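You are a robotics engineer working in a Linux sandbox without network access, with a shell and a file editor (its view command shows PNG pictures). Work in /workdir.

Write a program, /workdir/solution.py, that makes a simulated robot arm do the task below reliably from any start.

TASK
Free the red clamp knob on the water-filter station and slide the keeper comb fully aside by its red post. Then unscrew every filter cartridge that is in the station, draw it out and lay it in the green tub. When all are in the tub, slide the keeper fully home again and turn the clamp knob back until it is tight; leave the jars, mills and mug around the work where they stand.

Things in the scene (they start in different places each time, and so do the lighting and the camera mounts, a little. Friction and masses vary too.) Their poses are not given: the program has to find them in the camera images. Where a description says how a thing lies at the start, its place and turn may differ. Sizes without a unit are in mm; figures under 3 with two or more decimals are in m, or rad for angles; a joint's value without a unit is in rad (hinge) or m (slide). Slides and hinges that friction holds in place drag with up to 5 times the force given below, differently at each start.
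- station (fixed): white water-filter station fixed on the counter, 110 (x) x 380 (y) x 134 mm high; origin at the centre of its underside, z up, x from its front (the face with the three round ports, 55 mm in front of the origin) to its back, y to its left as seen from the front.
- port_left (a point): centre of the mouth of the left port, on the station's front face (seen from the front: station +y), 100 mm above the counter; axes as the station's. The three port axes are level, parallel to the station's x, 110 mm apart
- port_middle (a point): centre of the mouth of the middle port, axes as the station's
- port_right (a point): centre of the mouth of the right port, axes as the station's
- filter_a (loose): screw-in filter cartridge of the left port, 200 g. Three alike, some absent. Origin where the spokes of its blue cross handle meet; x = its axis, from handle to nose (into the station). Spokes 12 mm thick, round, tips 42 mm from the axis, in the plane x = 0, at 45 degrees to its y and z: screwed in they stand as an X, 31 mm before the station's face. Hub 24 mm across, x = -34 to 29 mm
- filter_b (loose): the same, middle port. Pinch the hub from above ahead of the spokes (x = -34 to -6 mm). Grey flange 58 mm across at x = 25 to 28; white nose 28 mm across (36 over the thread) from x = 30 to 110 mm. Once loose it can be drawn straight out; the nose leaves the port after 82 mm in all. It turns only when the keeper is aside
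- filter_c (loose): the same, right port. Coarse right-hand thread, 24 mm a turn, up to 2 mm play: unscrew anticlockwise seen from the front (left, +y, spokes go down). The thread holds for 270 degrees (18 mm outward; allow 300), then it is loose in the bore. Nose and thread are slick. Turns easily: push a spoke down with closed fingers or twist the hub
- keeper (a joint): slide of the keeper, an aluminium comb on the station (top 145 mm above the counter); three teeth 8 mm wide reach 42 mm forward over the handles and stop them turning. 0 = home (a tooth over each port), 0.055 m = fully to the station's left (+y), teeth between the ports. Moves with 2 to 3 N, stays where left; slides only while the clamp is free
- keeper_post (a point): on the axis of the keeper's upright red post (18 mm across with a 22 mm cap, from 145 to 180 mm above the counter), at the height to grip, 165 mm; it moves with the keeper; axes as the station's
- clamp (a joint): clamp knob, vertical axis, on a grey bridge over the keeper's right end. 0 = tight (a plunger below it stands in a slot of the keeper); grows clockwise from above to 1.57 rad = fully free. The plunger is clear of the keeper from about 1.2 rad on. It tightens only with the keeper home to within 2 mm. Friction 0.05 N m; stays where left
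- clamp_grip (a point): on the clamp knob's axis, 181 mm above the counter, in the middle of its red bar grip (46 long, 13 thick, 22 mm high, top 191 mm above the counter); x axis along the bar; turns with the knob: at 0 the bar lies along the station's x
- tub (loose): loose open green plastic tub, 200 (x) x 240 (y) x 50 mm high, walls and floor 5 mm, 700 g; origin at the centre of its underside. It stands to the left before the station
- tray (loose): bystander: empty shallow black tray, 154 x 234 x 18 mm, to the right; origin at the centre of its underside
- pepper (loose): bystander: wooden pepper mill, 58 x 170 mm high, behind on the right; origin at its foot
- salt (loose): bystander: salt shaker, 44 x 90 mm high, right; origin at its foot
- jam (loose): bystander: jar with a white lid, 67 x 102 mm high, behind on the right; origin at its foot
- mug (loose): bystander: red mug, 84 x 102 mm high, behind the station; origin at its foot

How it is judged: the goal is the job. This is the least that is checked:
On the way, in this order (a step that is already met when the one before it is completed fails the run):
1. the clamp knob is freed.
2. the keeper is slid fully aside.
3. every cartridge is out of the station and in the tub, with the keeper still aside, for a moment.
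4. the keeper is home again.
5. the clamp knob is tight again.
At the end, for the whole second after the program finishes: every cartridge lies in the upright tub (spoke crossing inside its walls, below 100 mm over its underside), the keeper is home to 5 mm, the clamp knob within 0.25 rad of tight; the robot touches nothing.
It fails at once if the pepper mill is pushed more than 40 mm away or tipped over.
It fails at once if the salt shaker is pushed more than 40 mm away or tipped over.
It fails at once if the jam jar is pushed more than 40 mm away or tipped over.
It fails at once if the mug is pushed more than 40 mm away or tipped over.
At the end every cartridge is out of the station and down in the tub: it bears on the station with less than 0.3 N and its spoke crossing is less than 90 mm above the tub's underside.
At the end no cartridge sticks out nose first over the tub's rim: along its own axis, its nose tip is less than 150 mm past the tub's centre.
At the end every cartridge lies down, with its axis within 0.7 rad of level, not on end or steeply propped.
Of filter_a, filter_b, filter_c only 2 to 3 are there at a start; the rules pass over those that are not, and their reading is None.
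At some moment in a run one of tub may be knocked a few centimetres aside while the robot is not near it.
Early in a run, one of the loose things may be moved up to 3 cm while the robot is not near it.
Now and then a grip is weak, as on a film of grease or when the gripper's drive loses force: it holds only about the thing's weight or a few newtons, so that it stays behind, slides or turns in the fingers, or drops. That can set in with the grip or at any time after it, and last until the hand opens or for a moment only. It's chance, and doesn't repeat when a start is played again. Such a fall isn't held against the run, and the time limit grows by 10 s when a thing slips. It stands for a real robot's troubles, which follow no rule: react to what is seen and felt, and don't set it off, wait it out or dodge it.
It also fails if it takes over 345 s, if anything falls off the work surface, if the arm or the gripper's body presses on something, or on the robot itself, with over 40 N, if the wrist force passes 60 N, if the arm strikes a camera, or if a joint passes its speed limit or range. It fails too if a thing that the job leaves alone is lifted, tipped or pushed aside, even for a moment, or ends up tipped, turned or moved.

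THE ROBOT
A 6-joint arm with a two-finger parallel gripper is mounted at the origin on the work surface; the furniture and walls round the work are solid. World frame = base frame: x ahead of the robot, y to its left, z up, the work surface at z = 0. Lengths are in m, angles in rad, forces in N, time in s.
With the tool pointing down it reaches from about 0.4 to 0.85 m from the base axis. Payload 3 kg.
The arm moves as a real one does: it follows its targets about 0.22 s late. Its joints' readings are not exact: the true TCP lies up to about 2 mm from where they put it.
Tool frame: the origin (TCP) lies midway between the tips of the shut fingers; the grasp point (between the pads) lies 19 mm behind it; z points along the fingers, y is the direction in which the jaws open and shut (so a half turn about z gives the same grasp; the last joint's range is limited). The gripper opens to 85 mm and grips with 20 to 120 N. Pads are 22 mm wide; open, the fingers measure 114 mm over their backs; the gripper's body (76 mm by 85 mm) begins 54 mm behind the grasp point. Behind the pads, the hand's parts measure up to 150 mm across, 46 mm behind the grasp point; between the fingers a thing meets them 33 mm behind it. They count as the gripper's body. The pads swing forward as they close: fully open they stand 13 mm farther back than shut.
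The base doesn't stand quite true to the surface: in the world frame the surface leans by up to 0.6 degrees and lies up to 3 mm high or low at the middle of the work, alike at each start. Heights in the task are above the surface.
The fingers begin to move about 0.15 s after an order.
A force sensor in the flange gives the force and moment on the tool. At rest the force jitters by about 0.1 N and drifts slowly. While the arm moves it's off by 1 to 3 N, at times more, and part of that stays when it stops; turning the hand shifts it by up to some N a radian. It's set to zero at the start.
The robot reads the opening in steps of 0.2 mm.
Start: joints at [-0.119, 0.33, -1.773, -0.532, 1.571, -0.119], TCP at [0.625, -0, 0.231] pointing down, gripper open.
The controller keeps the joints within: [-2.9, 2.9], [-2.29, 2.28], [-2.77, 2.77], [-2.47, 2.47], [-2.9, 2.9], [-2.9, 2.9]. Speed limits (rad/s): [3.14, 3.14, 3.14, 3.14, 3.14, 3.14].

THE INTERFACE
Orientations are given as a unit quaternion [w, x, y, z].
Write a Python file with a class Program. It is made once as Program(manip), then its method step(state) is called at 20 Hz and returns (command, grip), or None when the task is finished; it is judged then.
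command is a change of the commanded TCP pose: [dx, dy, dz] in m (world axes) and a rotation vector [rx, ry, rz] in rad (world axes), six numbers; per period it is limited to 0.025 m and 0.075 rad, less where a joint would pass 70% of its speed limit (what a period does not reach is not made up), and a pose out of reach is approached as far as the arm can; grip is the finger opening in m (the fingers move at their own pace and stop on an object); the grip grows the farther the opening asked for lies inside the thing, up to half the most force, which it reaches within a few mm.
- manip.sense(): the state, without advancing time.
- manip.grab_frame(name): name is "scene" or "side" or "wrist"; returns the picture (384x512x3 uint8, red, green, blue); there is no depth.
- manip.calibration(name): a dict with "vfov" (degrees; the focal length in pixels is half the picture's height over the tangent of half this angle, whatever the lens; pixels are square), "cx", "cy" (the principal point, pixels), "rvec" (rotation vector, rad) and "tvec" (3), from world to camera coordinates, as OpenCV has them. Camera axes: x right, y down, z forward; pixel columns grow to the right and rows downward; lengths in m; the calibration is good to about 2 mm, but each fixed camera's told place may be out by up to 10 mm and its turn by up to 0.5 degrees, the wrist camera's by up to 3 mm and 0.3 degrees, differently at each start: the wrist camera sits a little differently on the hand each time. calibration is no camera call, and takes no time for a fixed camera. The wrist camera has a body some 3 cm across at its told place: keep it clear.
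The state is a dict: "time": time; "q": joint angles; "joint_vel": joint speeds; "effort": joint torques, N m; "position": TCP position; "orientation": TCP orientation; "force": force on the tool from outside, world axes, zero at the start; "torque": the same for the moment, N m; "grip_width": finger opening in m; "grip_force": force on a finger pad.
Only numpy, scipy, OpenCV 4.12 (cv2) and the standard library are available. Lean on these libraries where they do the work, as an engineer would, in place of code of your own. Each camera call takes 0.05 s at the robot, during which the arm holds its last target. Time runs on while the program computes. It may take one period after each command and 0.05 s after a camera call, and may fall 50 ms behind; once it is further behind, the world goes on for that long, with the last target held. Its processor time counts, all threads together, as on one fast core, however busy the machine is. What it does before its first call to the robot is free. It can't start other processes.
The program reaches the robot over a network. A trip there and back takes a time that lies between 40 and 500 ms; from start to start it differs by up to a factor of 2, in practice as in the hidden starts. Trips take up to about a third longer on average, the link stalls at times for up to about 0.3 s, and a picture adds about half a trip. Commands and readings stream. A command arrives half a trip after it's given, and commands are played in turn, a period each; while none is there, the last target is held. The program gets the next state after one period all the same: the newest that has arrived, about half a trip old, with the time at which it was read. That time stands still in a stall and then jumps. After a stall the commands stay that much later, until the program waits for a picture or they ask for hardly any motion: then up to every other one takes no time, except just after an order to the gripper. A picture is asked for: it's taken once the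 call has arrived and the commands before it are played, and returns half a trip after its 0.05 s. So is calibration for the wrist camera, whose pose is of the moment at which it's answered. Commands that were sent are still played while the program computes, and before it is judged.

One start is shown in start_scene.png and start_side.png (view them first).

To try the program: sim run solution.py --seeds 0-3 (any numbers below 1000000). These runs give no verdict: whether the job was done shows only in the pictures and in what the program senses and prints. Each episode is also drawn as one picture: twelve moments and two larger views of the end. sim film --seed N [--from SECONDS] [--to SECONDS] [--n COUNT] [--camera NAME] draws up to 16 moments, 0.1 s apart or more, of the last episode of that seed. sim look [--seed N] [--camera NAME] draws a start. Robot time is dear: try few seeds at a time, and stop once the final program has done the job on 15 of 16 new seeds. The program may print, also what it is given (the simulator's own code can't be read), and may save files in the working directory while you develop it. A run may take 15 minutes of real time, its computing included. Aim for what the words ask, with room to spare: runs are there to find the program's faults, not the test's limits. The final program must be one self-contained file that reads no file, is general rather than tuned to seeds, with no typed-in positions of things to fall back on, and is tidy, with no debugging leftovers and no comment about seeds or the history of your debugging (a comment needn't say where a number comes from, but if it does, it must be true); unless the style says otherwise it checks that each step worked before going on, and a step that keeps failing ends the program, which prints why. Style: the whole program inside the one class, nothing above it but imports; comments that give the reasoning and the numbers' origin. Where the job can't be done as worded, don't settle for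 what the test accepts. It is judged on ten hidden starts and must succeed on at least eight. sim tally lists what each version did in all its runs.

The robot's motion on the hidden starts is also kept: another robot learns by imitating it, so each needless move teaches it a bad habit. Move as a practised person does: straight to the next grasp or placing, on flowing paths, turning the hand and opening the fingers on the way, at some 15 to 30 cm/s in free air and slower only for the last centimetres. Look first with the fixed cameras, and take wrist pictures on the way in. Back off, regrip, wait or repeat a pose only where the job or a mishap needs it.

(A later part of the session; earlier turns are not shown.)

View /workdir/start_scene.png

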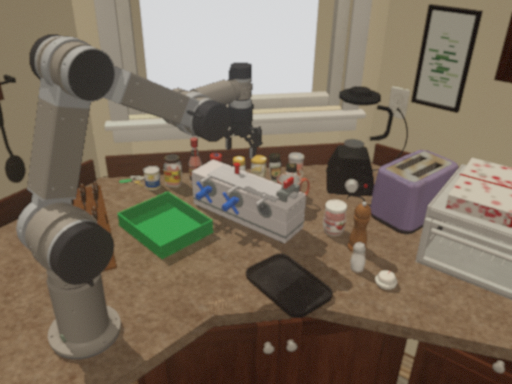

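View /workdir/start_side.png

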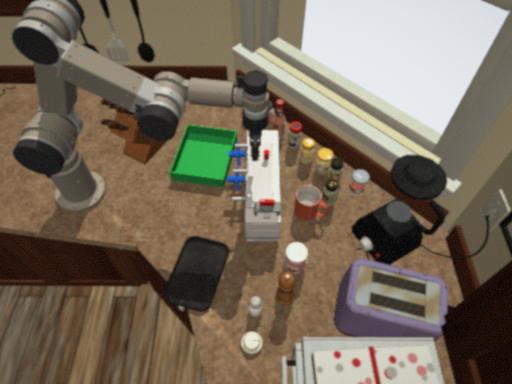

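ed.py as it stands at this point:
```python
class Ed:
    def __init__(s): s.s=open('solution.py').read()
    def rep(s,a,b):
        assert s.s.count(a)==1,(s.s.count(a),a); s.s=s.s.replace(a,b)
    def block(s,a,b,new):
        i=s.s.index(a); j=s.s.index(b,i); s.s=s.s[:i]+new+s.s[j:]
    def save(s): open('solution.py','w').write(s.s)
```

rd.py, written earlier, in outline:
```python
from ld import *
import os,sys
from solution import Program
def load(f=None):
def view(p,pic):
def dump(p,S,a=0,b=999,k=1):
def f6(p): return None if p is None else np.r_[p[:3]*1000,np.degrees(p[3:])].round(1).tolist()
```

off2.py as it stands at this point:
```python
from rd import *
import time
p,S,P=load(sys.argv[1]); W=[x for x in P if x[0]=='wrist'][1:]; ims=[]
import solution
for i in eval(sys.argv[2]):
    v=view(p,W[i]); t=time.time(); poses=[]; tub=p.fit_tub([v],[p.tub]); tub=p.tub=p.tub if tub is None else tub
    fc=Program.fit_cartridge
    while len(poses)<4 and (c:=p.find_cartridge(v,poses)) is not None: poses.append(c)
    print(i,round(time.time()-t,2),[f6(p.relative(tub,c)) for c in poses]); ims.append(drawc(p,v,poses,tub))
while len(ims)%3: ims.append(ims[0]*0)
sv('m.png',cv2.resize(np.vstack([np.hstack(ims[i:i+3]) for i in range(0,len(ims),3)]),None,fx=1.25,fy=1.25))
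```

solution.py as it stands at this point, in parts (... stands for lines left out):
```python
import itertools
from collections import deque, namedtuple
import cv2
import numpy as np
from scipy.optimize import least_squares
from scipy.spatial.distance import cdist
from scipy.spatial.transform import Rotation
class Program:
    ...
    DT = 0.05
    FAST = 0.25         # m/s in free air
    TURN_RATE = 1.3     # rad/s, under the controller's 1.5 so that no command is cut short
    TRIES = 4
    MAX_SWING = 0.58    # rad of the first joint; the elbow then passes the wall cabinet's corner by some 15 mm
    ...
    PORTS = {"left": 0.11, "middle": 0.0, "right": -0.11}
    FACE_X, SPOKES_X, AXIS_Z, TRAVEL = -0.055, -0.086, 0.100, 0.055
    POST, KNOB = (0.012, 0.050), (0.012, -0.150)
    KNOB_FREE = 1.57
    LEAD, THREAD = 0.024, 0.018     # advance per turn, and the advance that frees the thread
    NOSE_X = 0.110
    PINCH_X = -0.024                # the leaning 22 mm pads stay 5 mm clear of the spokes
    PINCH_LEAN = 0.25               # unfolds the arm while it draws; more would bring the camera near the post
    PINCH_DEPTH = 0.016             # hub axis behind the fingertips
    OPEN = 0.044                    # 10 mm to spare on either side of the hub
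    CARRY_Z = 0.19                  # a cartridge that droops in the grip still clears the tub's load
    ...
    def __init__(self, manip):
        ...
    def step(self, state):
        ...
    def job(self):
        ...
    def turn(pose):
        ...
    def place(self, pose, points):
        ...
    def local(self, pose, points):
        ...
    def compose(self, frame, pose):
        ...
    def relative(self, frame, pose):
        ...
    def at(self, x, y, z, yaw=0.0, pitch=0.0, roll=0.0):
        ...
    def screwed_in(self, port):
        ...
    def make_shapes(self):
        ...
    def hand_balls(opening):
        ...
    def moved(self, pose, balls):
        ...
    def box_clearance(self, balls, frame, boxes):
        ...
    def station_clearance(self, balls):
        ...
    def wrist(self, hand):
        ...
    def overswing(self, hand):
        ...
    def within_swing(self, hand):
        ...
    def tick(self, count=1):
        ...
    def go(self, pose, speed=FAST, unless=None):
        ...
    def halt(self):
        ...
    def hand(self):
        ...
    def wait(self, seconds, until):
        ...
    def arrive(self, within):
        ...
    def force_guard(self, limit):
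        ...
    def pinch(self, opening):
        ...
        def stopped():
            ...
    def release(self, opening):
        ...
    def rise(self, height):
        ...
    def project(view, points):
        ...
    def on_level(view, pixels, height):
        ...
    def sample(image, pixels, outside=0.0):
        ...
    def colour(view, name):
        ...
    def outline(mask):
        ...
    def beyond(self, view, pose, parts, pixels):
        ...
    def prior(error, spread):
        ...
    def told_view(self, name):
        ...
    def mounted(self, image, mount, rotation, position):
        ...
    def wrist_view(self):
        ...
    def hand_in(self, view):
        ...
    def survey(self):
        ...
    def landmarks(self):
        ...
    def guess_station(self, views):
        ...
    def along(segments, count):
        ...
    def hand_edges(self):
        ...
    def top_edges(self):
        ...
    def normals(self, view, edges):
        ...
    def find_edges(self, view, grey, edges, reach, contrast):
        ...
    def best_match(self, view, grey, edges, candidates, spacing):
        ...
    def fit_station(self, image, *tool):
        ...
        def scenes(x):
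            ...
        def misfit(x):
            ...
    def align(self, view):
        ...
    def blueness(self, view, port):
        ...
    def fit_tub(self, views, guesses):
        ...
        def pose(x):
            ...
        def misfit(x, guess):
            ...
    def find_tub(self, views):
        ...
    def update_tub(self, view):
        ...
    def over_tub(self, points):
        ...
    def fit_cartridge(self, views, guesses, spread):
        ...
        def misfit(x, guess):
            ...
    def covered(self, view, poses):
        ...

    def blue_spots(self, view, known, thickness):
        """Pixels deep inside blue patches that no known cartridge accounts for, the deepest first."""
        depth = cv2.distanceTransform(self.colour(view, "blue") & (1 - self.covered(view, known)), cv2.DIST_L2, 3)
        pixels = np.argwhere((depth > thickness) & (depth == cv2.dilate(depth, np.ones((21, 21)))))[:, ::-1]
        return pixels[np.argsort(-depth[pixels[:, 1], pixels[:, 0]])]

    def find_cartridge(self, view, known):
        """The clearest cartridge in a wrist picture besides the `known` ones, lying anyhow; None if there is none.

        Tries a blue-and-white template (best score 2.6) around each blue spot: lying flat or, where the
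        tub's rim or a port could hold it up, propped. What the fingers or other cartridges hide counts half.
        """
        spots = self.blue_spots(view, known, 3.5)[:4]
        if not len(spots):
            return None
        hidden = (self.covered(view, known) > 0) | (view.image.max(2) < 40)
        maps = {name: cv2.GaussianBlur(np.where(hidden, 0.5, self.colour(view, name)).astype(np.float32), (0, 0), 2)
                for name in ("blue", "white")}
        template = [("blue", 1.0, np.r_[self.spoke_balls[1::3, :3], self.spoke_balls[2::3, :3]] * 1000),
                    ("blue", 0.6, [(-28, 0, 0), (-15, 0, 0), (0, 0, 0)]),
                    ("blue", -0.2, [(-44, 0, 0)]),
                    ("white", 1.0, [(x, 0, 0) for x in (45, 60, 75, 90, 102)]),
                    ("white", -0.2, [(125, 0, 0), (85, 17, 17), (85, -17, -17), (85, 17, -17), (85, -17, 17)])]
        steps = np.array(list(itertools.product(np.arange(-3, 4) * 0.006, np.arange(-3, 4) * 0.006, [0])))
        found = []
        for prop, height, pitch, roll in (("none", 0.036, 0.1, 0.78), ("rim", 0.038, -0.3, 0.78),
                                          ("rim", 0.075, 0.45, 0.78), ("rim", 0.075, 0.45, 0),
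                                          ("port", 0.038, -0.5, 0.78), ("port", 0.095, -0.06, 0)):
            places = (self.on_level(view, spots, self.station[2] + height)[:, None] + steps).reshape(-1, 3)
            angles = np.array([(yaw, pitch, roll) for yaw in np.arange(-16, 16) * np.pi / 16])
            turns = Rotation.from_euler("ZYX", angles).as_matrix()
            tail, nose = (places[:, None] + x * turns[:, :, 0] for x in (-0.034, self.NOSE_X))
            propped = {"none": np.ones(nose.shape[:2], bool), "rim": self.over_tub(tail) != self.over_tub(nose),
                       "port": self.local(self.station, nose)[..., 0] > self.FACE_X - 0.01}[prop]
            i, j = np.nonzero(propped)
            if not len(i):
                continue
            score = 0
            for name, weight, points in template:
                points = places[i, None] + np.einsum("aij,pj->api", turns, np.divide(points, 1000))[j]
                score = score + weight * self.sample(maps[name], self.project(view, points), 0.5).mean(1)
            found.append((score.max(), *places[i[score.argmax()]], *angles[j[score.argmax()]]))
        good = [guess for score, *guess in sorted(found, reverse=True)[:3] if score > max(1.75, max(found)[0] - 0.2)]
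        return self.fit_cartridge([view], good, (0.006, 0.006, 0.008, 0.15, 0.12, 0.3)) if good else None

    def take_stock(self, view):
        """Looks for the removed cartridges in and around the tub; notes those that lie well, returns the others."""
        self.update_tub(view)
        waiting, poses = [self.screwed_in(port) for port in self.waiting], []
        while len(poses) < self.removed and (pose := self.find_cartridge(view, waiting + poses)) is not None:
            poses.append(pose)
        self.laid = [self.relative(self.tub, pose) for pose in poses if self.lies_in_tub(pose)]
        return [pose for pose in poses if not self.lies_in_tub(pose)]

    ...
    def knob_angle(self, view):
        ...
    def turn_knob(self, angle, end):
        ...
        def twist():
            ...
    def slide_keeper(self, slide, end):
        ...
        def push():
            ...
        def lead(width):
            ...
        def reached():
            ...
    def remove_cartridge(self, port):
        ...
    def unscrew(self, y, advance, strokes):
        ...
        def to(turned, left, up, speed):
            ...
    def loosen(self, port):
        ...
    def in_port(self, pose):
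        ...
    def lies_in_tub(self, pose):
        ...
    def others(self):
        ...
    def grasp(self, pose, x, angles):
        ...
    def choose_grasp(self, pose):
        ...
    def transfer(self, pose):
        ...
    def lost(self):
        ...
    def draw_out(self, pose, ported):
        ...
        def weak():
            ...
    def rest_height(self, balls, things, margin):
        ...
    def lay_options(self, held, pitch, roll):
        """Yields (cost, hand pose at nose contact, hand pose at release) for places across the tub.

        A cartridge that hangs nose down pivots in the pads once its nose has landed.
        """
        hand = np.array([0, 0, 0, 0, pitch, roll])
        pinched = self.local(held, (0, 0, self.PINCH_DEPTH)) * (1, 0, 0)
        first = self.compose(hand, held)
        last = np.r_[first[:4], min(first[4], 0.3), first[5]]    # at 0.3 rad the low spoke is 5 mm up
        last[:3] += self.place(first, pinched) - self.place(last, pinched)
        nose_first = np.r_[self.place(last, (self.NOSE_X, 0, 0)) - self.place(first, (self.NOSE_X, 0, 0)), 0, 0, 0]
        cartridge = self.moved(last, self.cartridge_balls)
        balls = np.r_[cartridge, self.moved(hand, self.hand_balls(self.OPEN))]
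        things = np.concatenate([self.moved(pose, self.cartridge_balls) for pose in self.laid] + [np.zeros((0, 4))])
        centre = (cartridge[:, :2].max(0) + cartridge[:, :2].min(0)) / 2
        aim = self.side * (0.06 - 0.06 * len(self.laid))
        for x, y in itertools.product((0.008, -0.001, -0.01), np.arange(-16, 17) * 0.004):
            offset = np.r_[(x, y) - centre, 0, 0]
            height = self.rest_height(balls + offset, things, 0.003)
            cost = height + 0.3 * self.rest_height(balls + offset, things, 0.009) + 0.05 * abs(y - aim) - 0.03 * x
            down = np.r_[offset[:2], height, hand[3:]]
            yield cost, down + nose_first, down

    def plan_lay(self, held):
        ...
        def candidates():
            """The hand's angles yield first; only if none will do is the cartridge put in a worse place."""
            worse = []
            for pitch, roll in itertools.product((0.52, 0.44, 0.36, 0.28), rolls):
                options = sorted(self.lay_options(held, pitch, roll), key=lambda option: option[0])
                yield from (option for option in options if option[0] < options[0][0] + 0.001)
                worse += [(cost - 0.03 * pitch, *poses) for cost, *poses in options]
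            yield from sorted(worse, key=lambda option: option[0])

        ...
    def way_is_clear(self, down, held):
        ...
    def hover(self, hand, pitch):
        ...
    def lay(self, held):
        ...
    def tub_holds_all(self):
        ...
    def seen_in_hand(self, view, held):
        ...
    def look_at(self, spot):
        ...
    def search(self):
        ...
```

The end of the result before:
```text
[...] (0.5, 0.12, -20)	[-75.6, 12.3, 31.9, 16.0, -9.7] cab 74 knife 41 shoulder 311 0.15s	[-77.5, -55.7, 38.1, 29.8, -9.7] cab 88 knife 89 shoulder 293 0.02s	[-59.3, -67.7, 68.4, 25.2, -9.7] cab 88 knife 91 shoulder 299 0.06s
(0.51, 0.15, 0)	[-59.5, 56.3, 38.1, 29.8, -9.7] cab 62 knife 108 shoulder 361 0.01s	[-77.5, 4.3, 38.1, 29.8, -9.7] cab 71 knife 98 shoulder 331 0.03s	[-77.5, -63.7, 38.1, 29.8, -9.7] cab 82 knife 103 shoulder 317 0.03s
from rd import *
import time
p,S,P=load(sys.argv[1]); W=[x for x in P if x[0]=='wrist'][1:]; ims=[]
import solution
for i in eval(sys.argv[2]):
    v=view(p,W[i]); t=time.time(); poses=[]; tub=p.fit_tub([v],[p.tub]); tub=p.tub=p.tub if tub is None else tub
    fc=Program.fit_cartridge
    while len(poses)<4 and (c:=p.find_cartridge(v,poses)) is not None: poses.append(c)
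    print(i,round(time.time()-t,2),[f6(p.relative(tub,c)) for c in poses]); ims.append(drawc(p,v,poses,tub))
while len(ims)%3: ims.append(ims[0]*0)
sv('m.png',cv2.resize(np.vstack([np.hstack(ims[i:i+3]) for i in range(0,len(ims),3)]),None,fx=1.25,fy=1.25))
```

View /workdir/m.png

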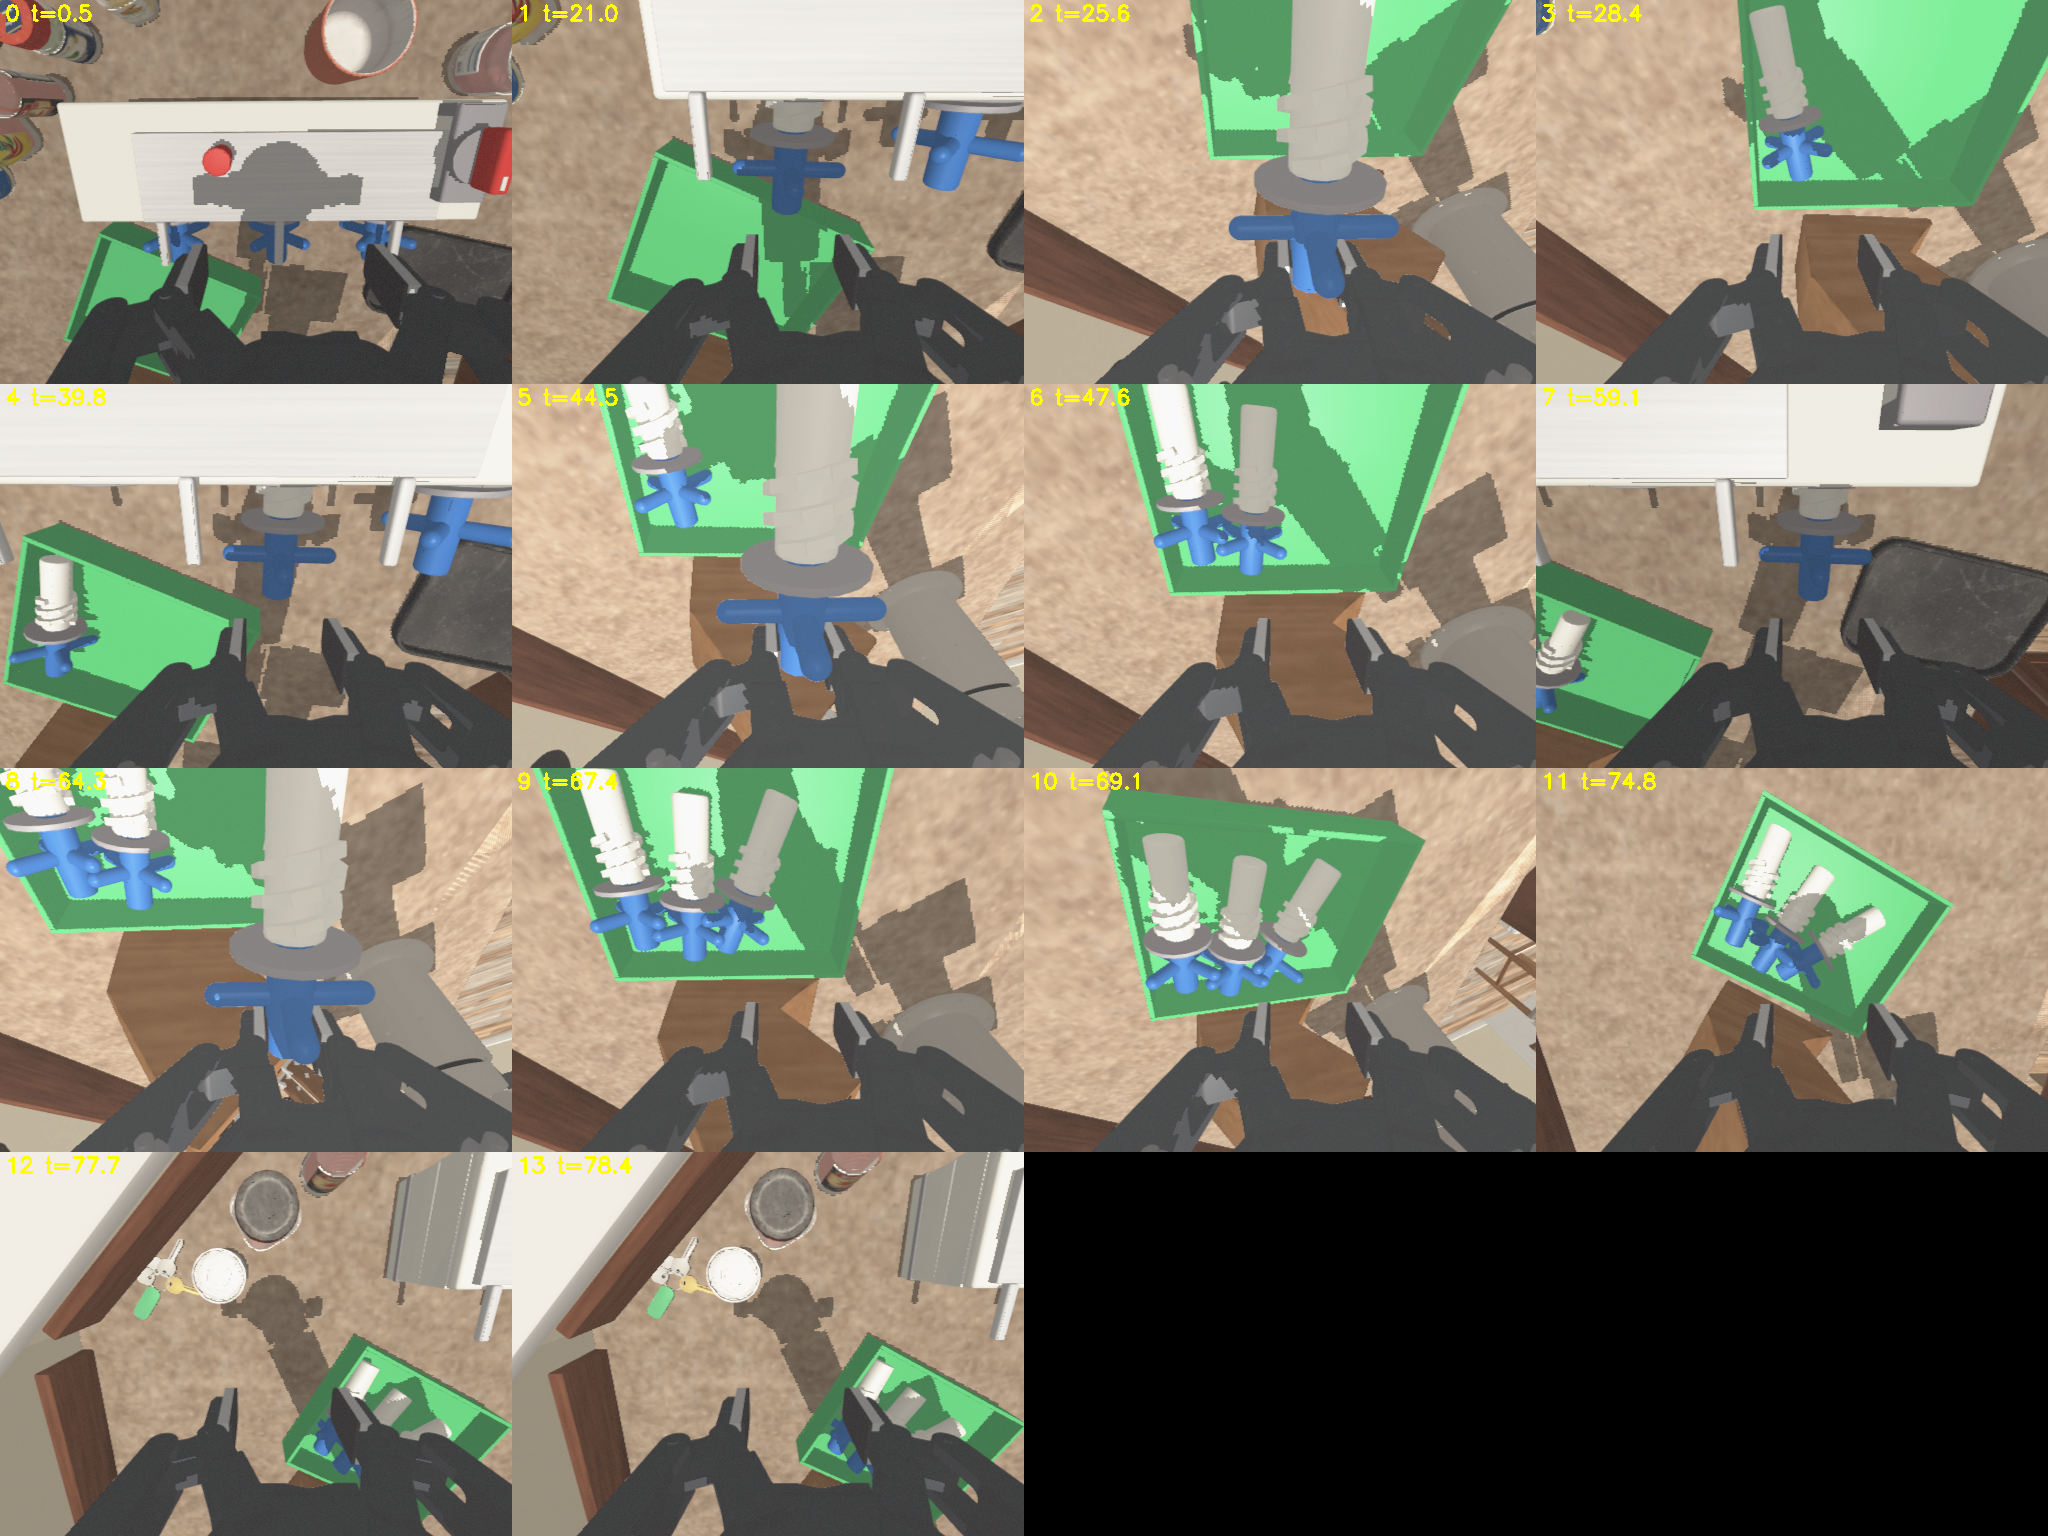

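```bash
cd /workdir && python3 - <<'E'
from ed import Ed
e=Ed()
e.rep("(0.008, -0.001, -0.01)","(0.015, 0.006, -0.003, -0.012)")
e.rep("cost - 0.03 * pitch,","cost - 0.1 * pitch + 0.03 * abs(roll),")
e.block("    def find_cartridge","    def take_stock",'''    def find_cartridge(self, view, known):
        """The clearest cartridge in a wrist picture besides the `known` ones, lying anyhow; None if there is none.

        Tries a blue-and-white template (best score 2.6) around each blue spot: lying flat or, where the
        tub's rim or a port could hold it up, propped. What the fingers or other cartridges hide counts half.
        """
        spots = self.blue_spots(view, known, 3.5)[:4]
        if not len(spots):
            return None
        hidden = (self.covered(view, known) > 0) | (view.image.max(2) < 40)
        maps = {name: cv2.GaussianBlur(np.where(hidden, 0.5, self.colour(view, name)).astype(np.float32), (0, 0), 2)
                for name in ("blue", "white")}
        template = [("blue", 1.0, np.r_[self.spoke_balls[1::3, :3], self.spoke_balls[2::3, :3]] * 1000),
                    ("blue", 0.6, [(-28, 0, 0), (-15, 0, 0), (0, 0, 0)]),
                    ("blue", -0.2, [(-44, 0, 0)]),
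                    ("white", 1.0, [(x, 0, 0) for x in (45, 60, 75, 90, 102)]),
                    ("white", -0.2, [(125, 0, 0), (85, 17, 17), (85, -17, -17), (85, 17, -17), (85, -17, 17)])]

        def scores(places, turns):
            return sum(weight * self.sample(maps[name], self.project(
                view, places[:, None] + np.divide(points, 1000) @ turns.transpose(0, 2, 1)), 0.5).mean(1)
                for name, weight, points in template)

        steps = np.array(list(itertools.product(np.arange(-4, 5) * 0.006, np.arange(-4, 5) * 0.006, [0])))
        found = []
        for prop, height, pitch, roll in (("none", 0.036, 0.1, 0.78), ("rim", 0.038, -0.3, 0.78),
                                          ("rim", 0.075, 0.45, 0.78), ("rim", 0.075, 0.45, 0),
                                          ("port", 0.038, -0.5, 0.78), ("port", 0.095, -0.06, 0)):
            places = (self.on_level(view, spots, self.station[2] + height)[:, None] + steps).reshape(-1, 3)
            angles = np.array([(yaw, pitch, roll) for yaw in np.arange(-20, 20) * np.pi / 20])
            turns = Rotation.from_euler("ZYX", angles).as_matrix()
            tail, nose = (places[:, None] + x * turns[:, :, 0] for x in (-0.034, self.NOSE_X))
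            propped = {"none": np.ones(nose.shape[:2], bool), "rim": self.over_tub(tail) != self.over_tub(nose),
                       "port": self.local(self.station, nose)[..., 0] > self.FACE_X - 0.01}[prop]
            i, j = np.nonzero(propped)
            if len(i):
                score = scores(places[i], turns[j]) - 0.2 * (prop != "none")    # most end up flat
                found.append((score.max(), *places[i[score.argmax()]], *angles[j[score.argmax()]]))
        if getattr(self,'dbg',0): print('   ',[(round(float(f[0]),2),np.round(np.r_[np.multiply(f[1:4],1000),np.degrees(f[4:])]).tolist()) for f in found])
        good = [guess for score, *guess in sorted(found, reverse=True)[:3] if score > max(1.65, max(found)[0] - 0.12)]
        return self.fit_cartridge([view], good, (0.004, 0.004, 0.004, 0.06, 0.06, 0.3)) if good else None

''')
e.save()
E
cat > off2.py <<'E'
from rd import *
import time
ims=[]
for f,idx in eval(sys.argv[1]).items():
  p,S,P=load(f); W=[x for x in P if x[0]=='wrist']; p.dbg=len(sys.argv)>2
  for i in idx:
    v=view(p,W[i]); t=time.time(); poses=[]; tub=p.fit_tub([v],[p.tub]); tub=p.tub=p.tub if tub is None else tub
    while len(poses)<4 and (c:=p.find_cartridge(v,poses)) is not None: poses.append(c)
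    print(i,round(time.time()-t,2),[np.round(f6(p.relative(tub,c))).astype(int).tolist() for c in poses]); ims.append(drawc(p,v,poses,tub))
while len(ims)%3: ims.append(ims[0]*0)
sv('m.png',cv2.resize(np.vstack([np.hstack(ims[i:i+3]) for i in range(0,len(ims),3)]),None,fx=1.25,fy=1.25))
E
python3 off2.py "{'d/keep3.pkl':[3,6,7,12],'d/keep2.pkl':[3,6,9,10,11]}"
```

View /workdir/m.png

```text
3 0.16 [[-31, 79, 34, -2, 5, 45]]
6 0.36 [[-37, 67, 46, -51, 20, 46], [-39, 85, 33, -9, 14, 11]]
7 0.23 [[-40, 68, 46, -43, -12, 39]]
12 0.5 [[-45, -13, 36, -32, 4, 45], [-42, 73, 37, -39, -4, 41], [-64, 58, 37, 0, 0, 58]]
3 0.21 [[-31, 77, 37, 13, 4, 45]]
6 0.21 [[-43, 34, 36, -5, 5, 45], [-30, 84, 35, 3, 5, 45]]
9 0.33 [[-42, 34, 37, -8, 3, 48], [-30, 84, 35, 3, 5, 46], [-35, -6, 36, -22, 4, 44]]
10 0.48 [[-39, -8, 35, -26, 6, 46], [-40, 65, 37, 13, 12, 58], [-47, 34, 35, -4, 5, 44]]
11 0.36 [[-39, 37, 49, -8, -10, 38], [-32, 84, 33, 3, 5, 45], [-44, -4, 35, -33, 9, 47]]
```

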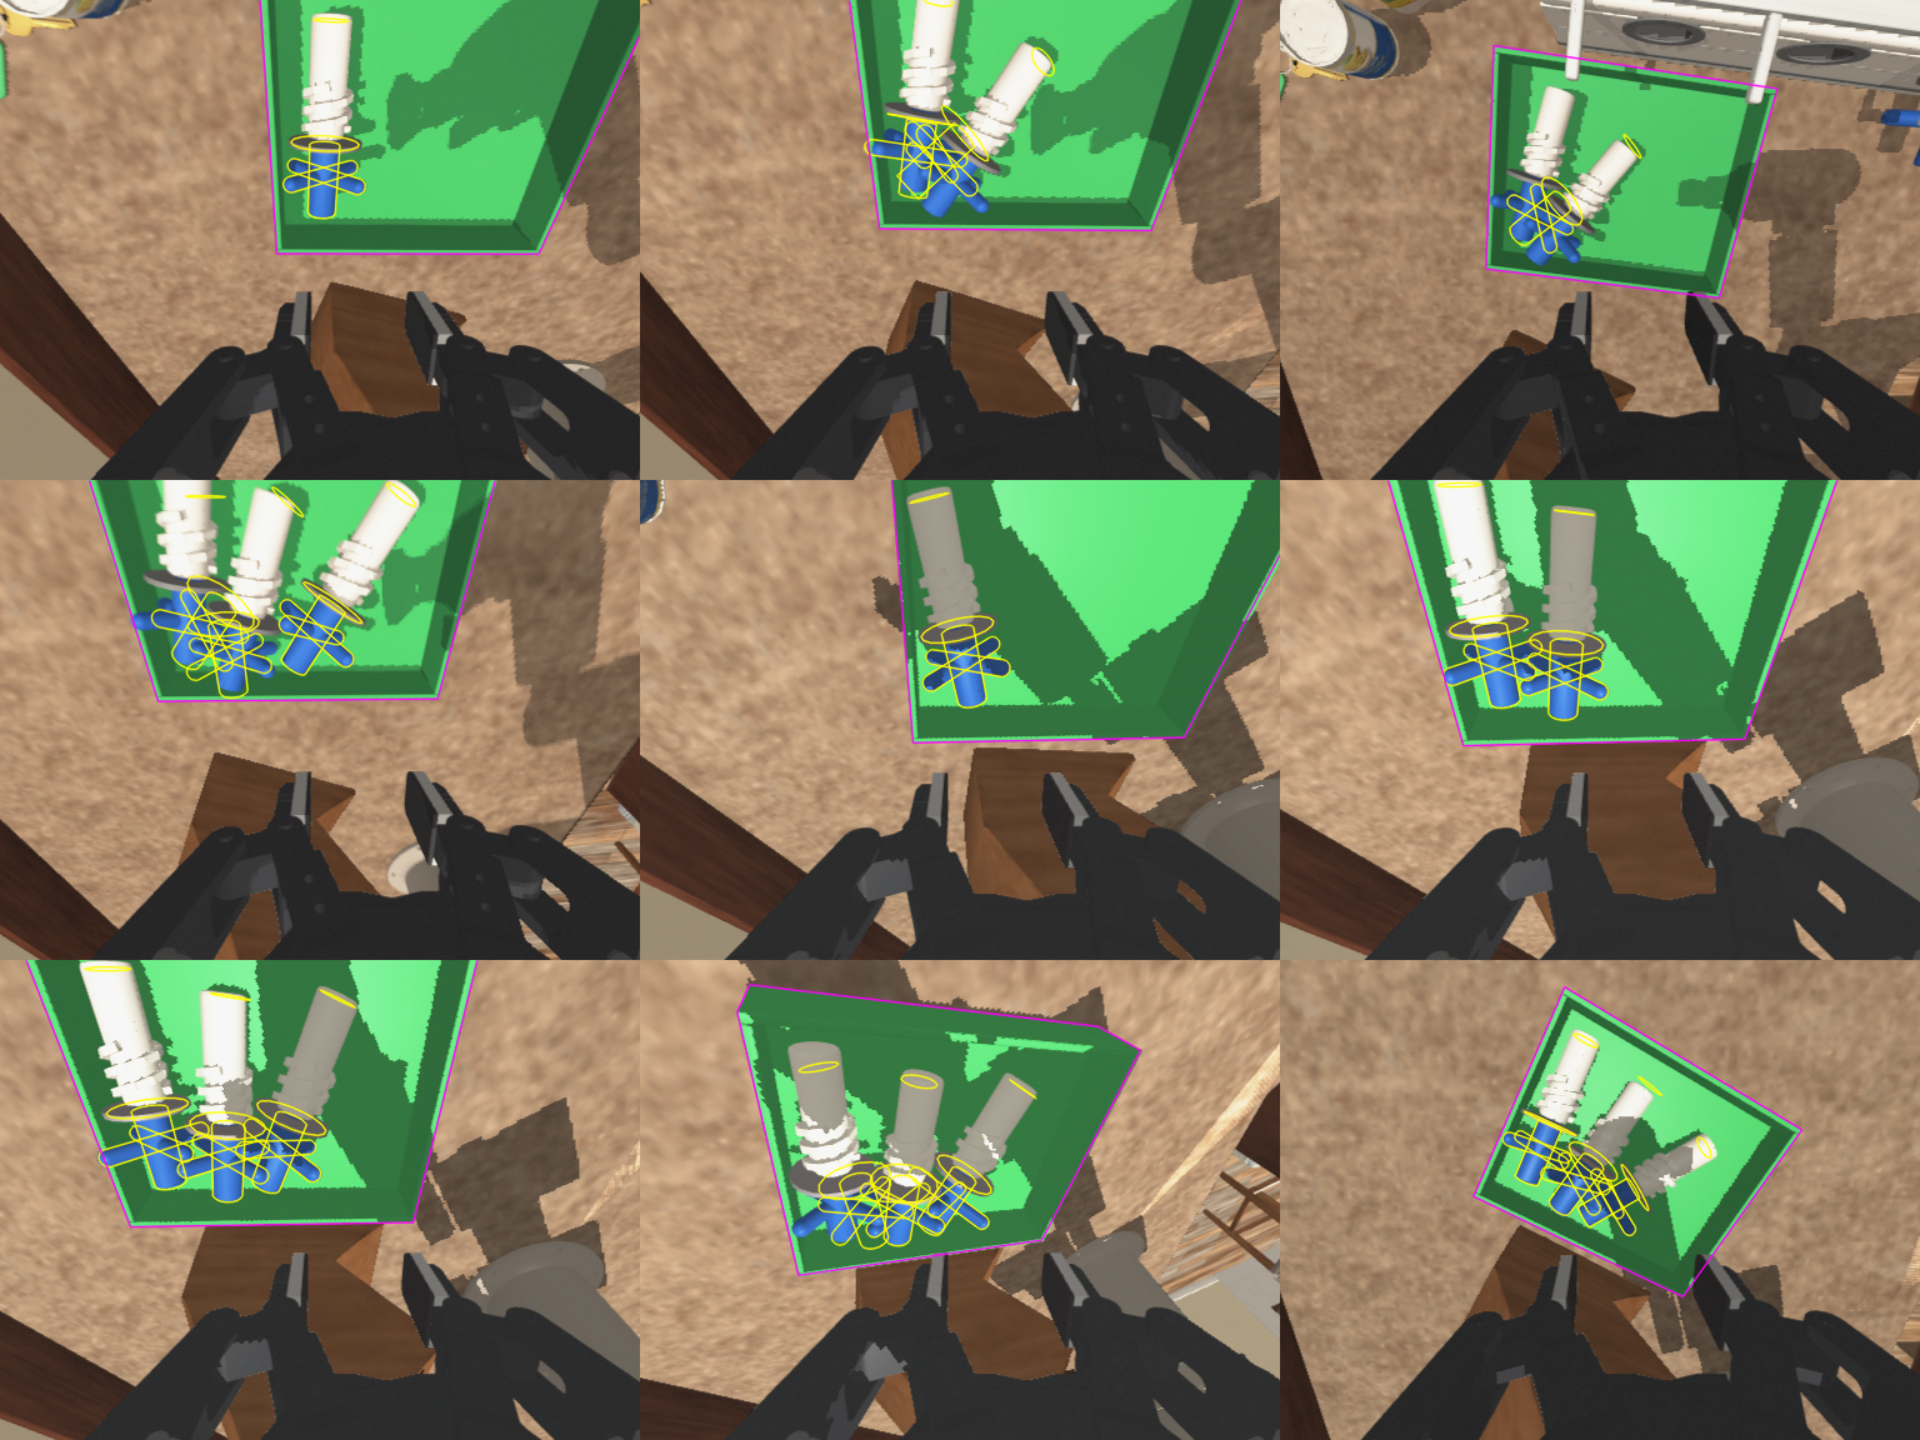

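```bash
cd /workdir && python3 - <<'E'
from ed import Ed
e=Ed()
e.block('        template = [("blue", 1.0',"        steps = np.array(list(itertools.product(np.arange(-4, 5)",'''        sides = np.array([(0.7, -0.7), (-0.7, 0.7)])    # level, across a cartridge that lies on two spokes
        template = [("blue", 0.7, self.spoke_balls[2::3, :3] * 1000),
                    ("blue", 0.6, [(-28, 0, 0), (-15, 0, 0), (0, 0, 0)]),
                    ("blue", -0.2, [(-44, 0, 0)]),
                    ("white", 1.3, [(x, *side) for x in (40, 55, 80, 103) for side in 10 * sides]),
                    ("white", -0.6, [(122, 0, 0)] + [(x, *side) for x in (80, 100) for side in 21 * sides])]

''')
e.rep('''                score = scores(places[i], turns[j]) - 0.2 * (prop != "none")    # most end up flat
''','''                score = -0.2 * (prop != "none")    # most end up flat
                for name, weight, points in template:
                    points = places[i, None] + np.einsum("aij,pj->api", turns, np.divide(points, 1000))[j]
                    score = score + weight * self.sample(maps[name], self.project(view, points), 0.5).mean(1)
''')
e.save()
E
python3 off2.py "{'d/keep3.pkl':[3,6,7,12],'d/keep2.pkl':[3,6,9,10,11]}" 1 | cut -c1-260
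```

View /workdir/m.png

```text
    [(2.28, [439.0, 264.0, 37.0, -18.0, 6.0, 45.0]), (1.17, [438.0, 241.0, 39.0, 27.0, -17.0, 45.0]), (1.27, [467.0, 250.0, 76.0, -9.0, 26.0, 45.0]), (1.47, [467.0, 250.0, 76.0, -9.0, 26.0, 0.0]), (0.88, [487.0, 255.0, 96.0, -18.0, -3.0, 0.0])]
3 0.14 [[-31, 79, 35, -2, 5, 45]]
    [(2.54, [432.0, 217.0, 37.0, -45.0, 6.0, 45.0]), (1.58, [415.0, 223.0, 39.0, -36.0, -17.0, 45.0]), (1.16, [449.0, 230.0, 76.0, 18.0, 26.0, 45.0]), (1.43, [473.0, 242.0, 76.0, -90.0, 26.0, 0.0]), (1.22, [486.0, 227.0, 96.0, -18.0, -3.0, 0.0])]
    [(2.1, [454.0, 241.0, 37.0, -18.0, 6.0, 45.0]), (1.16, [472.0, 259.0, 39.0, -36.0, -17.0, 45.0]), (1.0, [468.0, 263.0, 76.0, -45.0, 26.0, 45.0]), (1.24, [469.0, 258.0, 76.0, -36.0, 26.0, 0.0]), (1.16, [489.0, 231.0, 96.0, -27.0, -3.0, 0.0])]
6 0.2 [[-50, 55, 47, -33, -1, 40], [-32, 84, 37, -9, 6, 46]]
    [(2.47, [430.0, 220.0, 37.0, -45.0, 6.0, 45.0]), (1.6, [415.0, 222.0, 39.0, -36.0, -17.0, 45.0]), (1.1, [456.0, 211.0, 76.0, 36.0, 26.0, 45.0]), (1.27, [469.0, 242.0, 76.0, -81.0, 26.0, 0.0]), (1.17, [561.0, -120.0, 39.0, 81.0, -29.0, 45.0]), (1.18, [559.0
    [(2.08, [457.0, 238.0, 37.0, -18.0, 6.0, 45.0]), (1.15, [470.0, 261.0, 39.0, -36.0, -17.0, 45.0]), (0.99, [488.0, 218.0, 76.0, -9.0, 26.0, 45.0]), (1.19, [488.0, 230.0, 76.0, -18.0, 26.0, 0.0]), (1.19, [561.0, -121.0, 39.0, 81.0, -29.0, 45.0]), (1.18, [559
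    [(1.45, [561.0, -127.0, 37.0, 54.0, 6.0, 45.0]), (0.27, [595.0, 335.0, 39.0, -99.0, -17.0, 45.0]), (0.48, [560.0, -66.0, 76.0, 99.0, 26.0, 45.0]), (0.49, [536.0, -70.0, 76.0, 81.0, 26.0, 0.0]), (1.22, [561.0, -122.0, 39.0, 81.0, -29.0, 45.0]), (1.18, [559.
7 0.27 [[-53, 56, 44, -32, 0, 42], [-34, 84, 34, -9, 7, 48]]
    [(2.5, [424.0, 210.0, 37.0, -27.0, 6.0, 45.0]), (1.76, [413.0, 215.0, 39.0, -27.0, -17.0, 45.0]), (1.1, [464.0, 202.0, 76.0, 45.0, 26.0, 45.0]), (1.2, [470.0, 250.0, 76.0, -63.0, 26.0, 0.0]), (1.2, [482.0, 213.0, 96.0, -18.0, -3.0, 0.0])]
    [(2.29, [425.0, 146.0, 37.0, -36.0, 6.0, 45.0]), (1.26, [466.0, 252.0, 39.0, -63.0, -17.0, 45.0]), (1.24, [446.0, 158.0, 76.0, 126.0, 26.0, 45.0]), (1.14, [434.0, 158.0, 76.0, 117.0, 26.0, 0.0]), (1.19, [482.0, 213.0, 96.0, -18.0, -3.0, 0.0])]
    [(1.97, [453.0, 241.0, 37.0, -18.0, 6.0, 45.0]), (1.26, [466.0, 252.0, 39.0, -63.0, -17.0, 45.0]), (1.06, [458.0, 220.0, 76.0, -171.0, 26.0, 45.0]), (1.04, [469.0, 257.0, 76.0, -54.0, 26.0, 0.0]), (1.19, [482.0, 213.0, 96.0, -18.0, -3.0, 0.0])]
12 0.33 [[-59, 50, 37, -20, 4, 45], [-45, -13, 35, -32, 4, 45], [-35, 85, 34, -9, 5, 44]]
    [(2.35, [406.0, 238.0, 37.0, -9.0, 6.0, 45.0]), (1.31, [406.0, 225.0, 39.0, 9.0, -17.0, 45.0]), (1.16, [424.0, 220.0, 76.0, 9.0, 26.0, 45.0]), (1.37, [426.0, 219.0, 76.0, 9.0, 26.0, 0.0]), (0.95, [596.0, 357.0, 39.0, -36.0, -29.0, 45.0]), (0.89, [582.0, 34
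    [(1.13, [599.0, 376.0, 37.0, 45.0, 6.0, 45.0]), (0.64, [581.0, 310.0, 76.0, -117.0, 26.0, 45.0]), (0.73, [581.0, 310.0, 76.0, -117.0, 26.0, 0.0]), (0.95, [593.0, 339.0, 39.0, 36.0, -29.0, 45.0]), (0.89, [581.0, 346.0, 96.0, 45.0, -3.0, 0.0])]
3 0.18 [[-31, 77, 37, 13, 4, 45]]
    [(2.39, [353.0, 207.0, 37.0, -36.0, 6.0, 45.0]), (1.35, [335.0, 223.0, 39.0, -36.0, -17.0, 45.0]), (1.5, [410.0, 220.0, 76.0, -18.0, 26.0, 45.0]), (1.59, [389.0, 207.0, 76.0, 18.0, 26.0, 0.0])]
    [(2.26, [385.0, 250.0, 37.0, -27.0, 6.0, 45.0]), (1.25, [400.0, 260.0, 39.0, -54.0, -17.0, 45.0]), (1.58, [410.0, 220.0, 76.0, -18.0, 26.0, 45.0]), (1.42, [416.0, 226.0, 76.0, -18.0, 26.0, 0.0])]
6 0.22 [[-43, 34, 36, -5, 5, 45], [-31, 85, 34, 3, 5, 45]]
    [(2.51, [356.0, 209.0, 37.0, -36.0, 6.0, 45.0]), (1.23, [333.0, 220.0, 39.0, -36.0, -17.0, 45.0]), (1.5, [407.0, 218.0, 76.0, -18.0, 26.0, 45.0]), (1.49, [383.0, 200.0, 76.0, 27.0, 26.0, 0.0])]
    [(2.3, [385.0, 251.0, 37.0, -27.0, 6.0, 45.0]), (1.28, [398.0, 262.0, 39.0, -54.0, -17.0, 45.0]), (1.32, [405.0, 215.0, 76.0, -18.0, 26.0, 45.0]), (1.32, [405.0, 215.0, 76.0, -18.0, 26.0, 0.0])]
    [(2.21, [345.0, 168.0, 37.0, -54.0, 6.0, 45.0]), (1.1, [321.0, 180.0, 39.0, 153.0, -17.0, 45.0]), (1.0, [356.0, 165.0, 76.0, 117.0, 26.0, 45.0]), (0.96, [366.0, 135.0, 76.0, -45.0, 26.0, 0.0])]
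9 0.3 [[-41, 34, 39, -6, 2, 47], [-31, 85, 34, 3, 5, 46], [-34, -6, 38, -22, 4, 44]]
    [(2.25, [339.0, 170.0, 37.0, -54.0, 6.0, 45.0]), (1.37, [311.0, 193.0, 39.0, 153.0, -17.0, 45.0]), (1.44, [418.0, 233.0, 76.0, -27.0, 26.0, 45.0]), (1.44, [397.0, 191.0, 76.0, -36.0, 26.0, 0.0])]
    [(2.15, [379.0, 252.0, 37.0, -27.0, 6.0, 45.0]), (1.29, [387.0, 260.0, 39.0, -72.0, -17.0, 45.0]), (1.4, [419.0, 232.0, 76.0, -27.0, 26.0, 45.0]), (1.43, [414.0, 210.0, 76.0, -9.0, 26.0, 0.0])]
    [(2.11, [347.0, 202.0, 37.0, -27.0, 6.0, 45.0]), (1.13, [325.0, 213.0, 39.0, 171.0, -17.0, 45.0]), (1.37, [395.0, 190.0, 76.0, -36.0, 26.0, 45.0]), (1.33, [401.0, 196.0, 76.0, -45.0, 26.0, 0.0])]
    [(1.34, [387.0, 231.0, 37.0, -18.0, 6.0, 45.0]), (0.85, [365.0, 206.0, 39.0, 171.0, -17.0, 45.0]), (1.12, [418.0, 211.0, 76.0, -9.0, 26.0, 45.0]), (0.91, [412.0, 205.0, 76.0, -54.0, 26.0, 0.0])]
10 0.33 [[-39, -8, 35, -26, 6, 46], [-44, 82, 33, 1, 5, 30], [-45, 34, 36, -3, 4, 44]]
    [(2.54, [354.0, 210.0, 37.0, -36.0, 6.0, 45.0]), (1.41, [331.0, 192.0, 39.0, 162.0, -17.0, 45.0]), (1.16, [382.0, 218.0, 76.0, 9.0, 26.0, 45.0]), (1.51, [382.0, 218.0, 76.0, 9.0, 26.0, 0.0])]
    [(2.3, [390.0, 245.0, 37.0, -27.0, 6.0, 45.0]), (1.22, [407.0, 262.0, 39.0, -45.0, -17.0, 45.0]), (1.07, [407.0, 262.0, 76.0, -45.0, 26.0, 45.0]), (1.25, [413.0, 226.0, 76.0, -18.0, 26.0, 0.0])]
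    [(2.07, [336.0, 174.0, 37.0, -63.0, 6.0, 45.0]), (1.07, [324.0, 175.0, 39.0, 144.0, -17.0, 45.0]), (1.0, [366.0, 189.0, 76.0, 72.0, 26.0, 45.0]), (1.04, [354.0, 189.0, 76.0, 63.0, 26.0, 0.0])]
11 0.29 [[-40, 37, 46, -7, -9, 38], [-32, 84, 33, 3, 5, 44], [-45, -4, 34, -34, 9, 47]]
```

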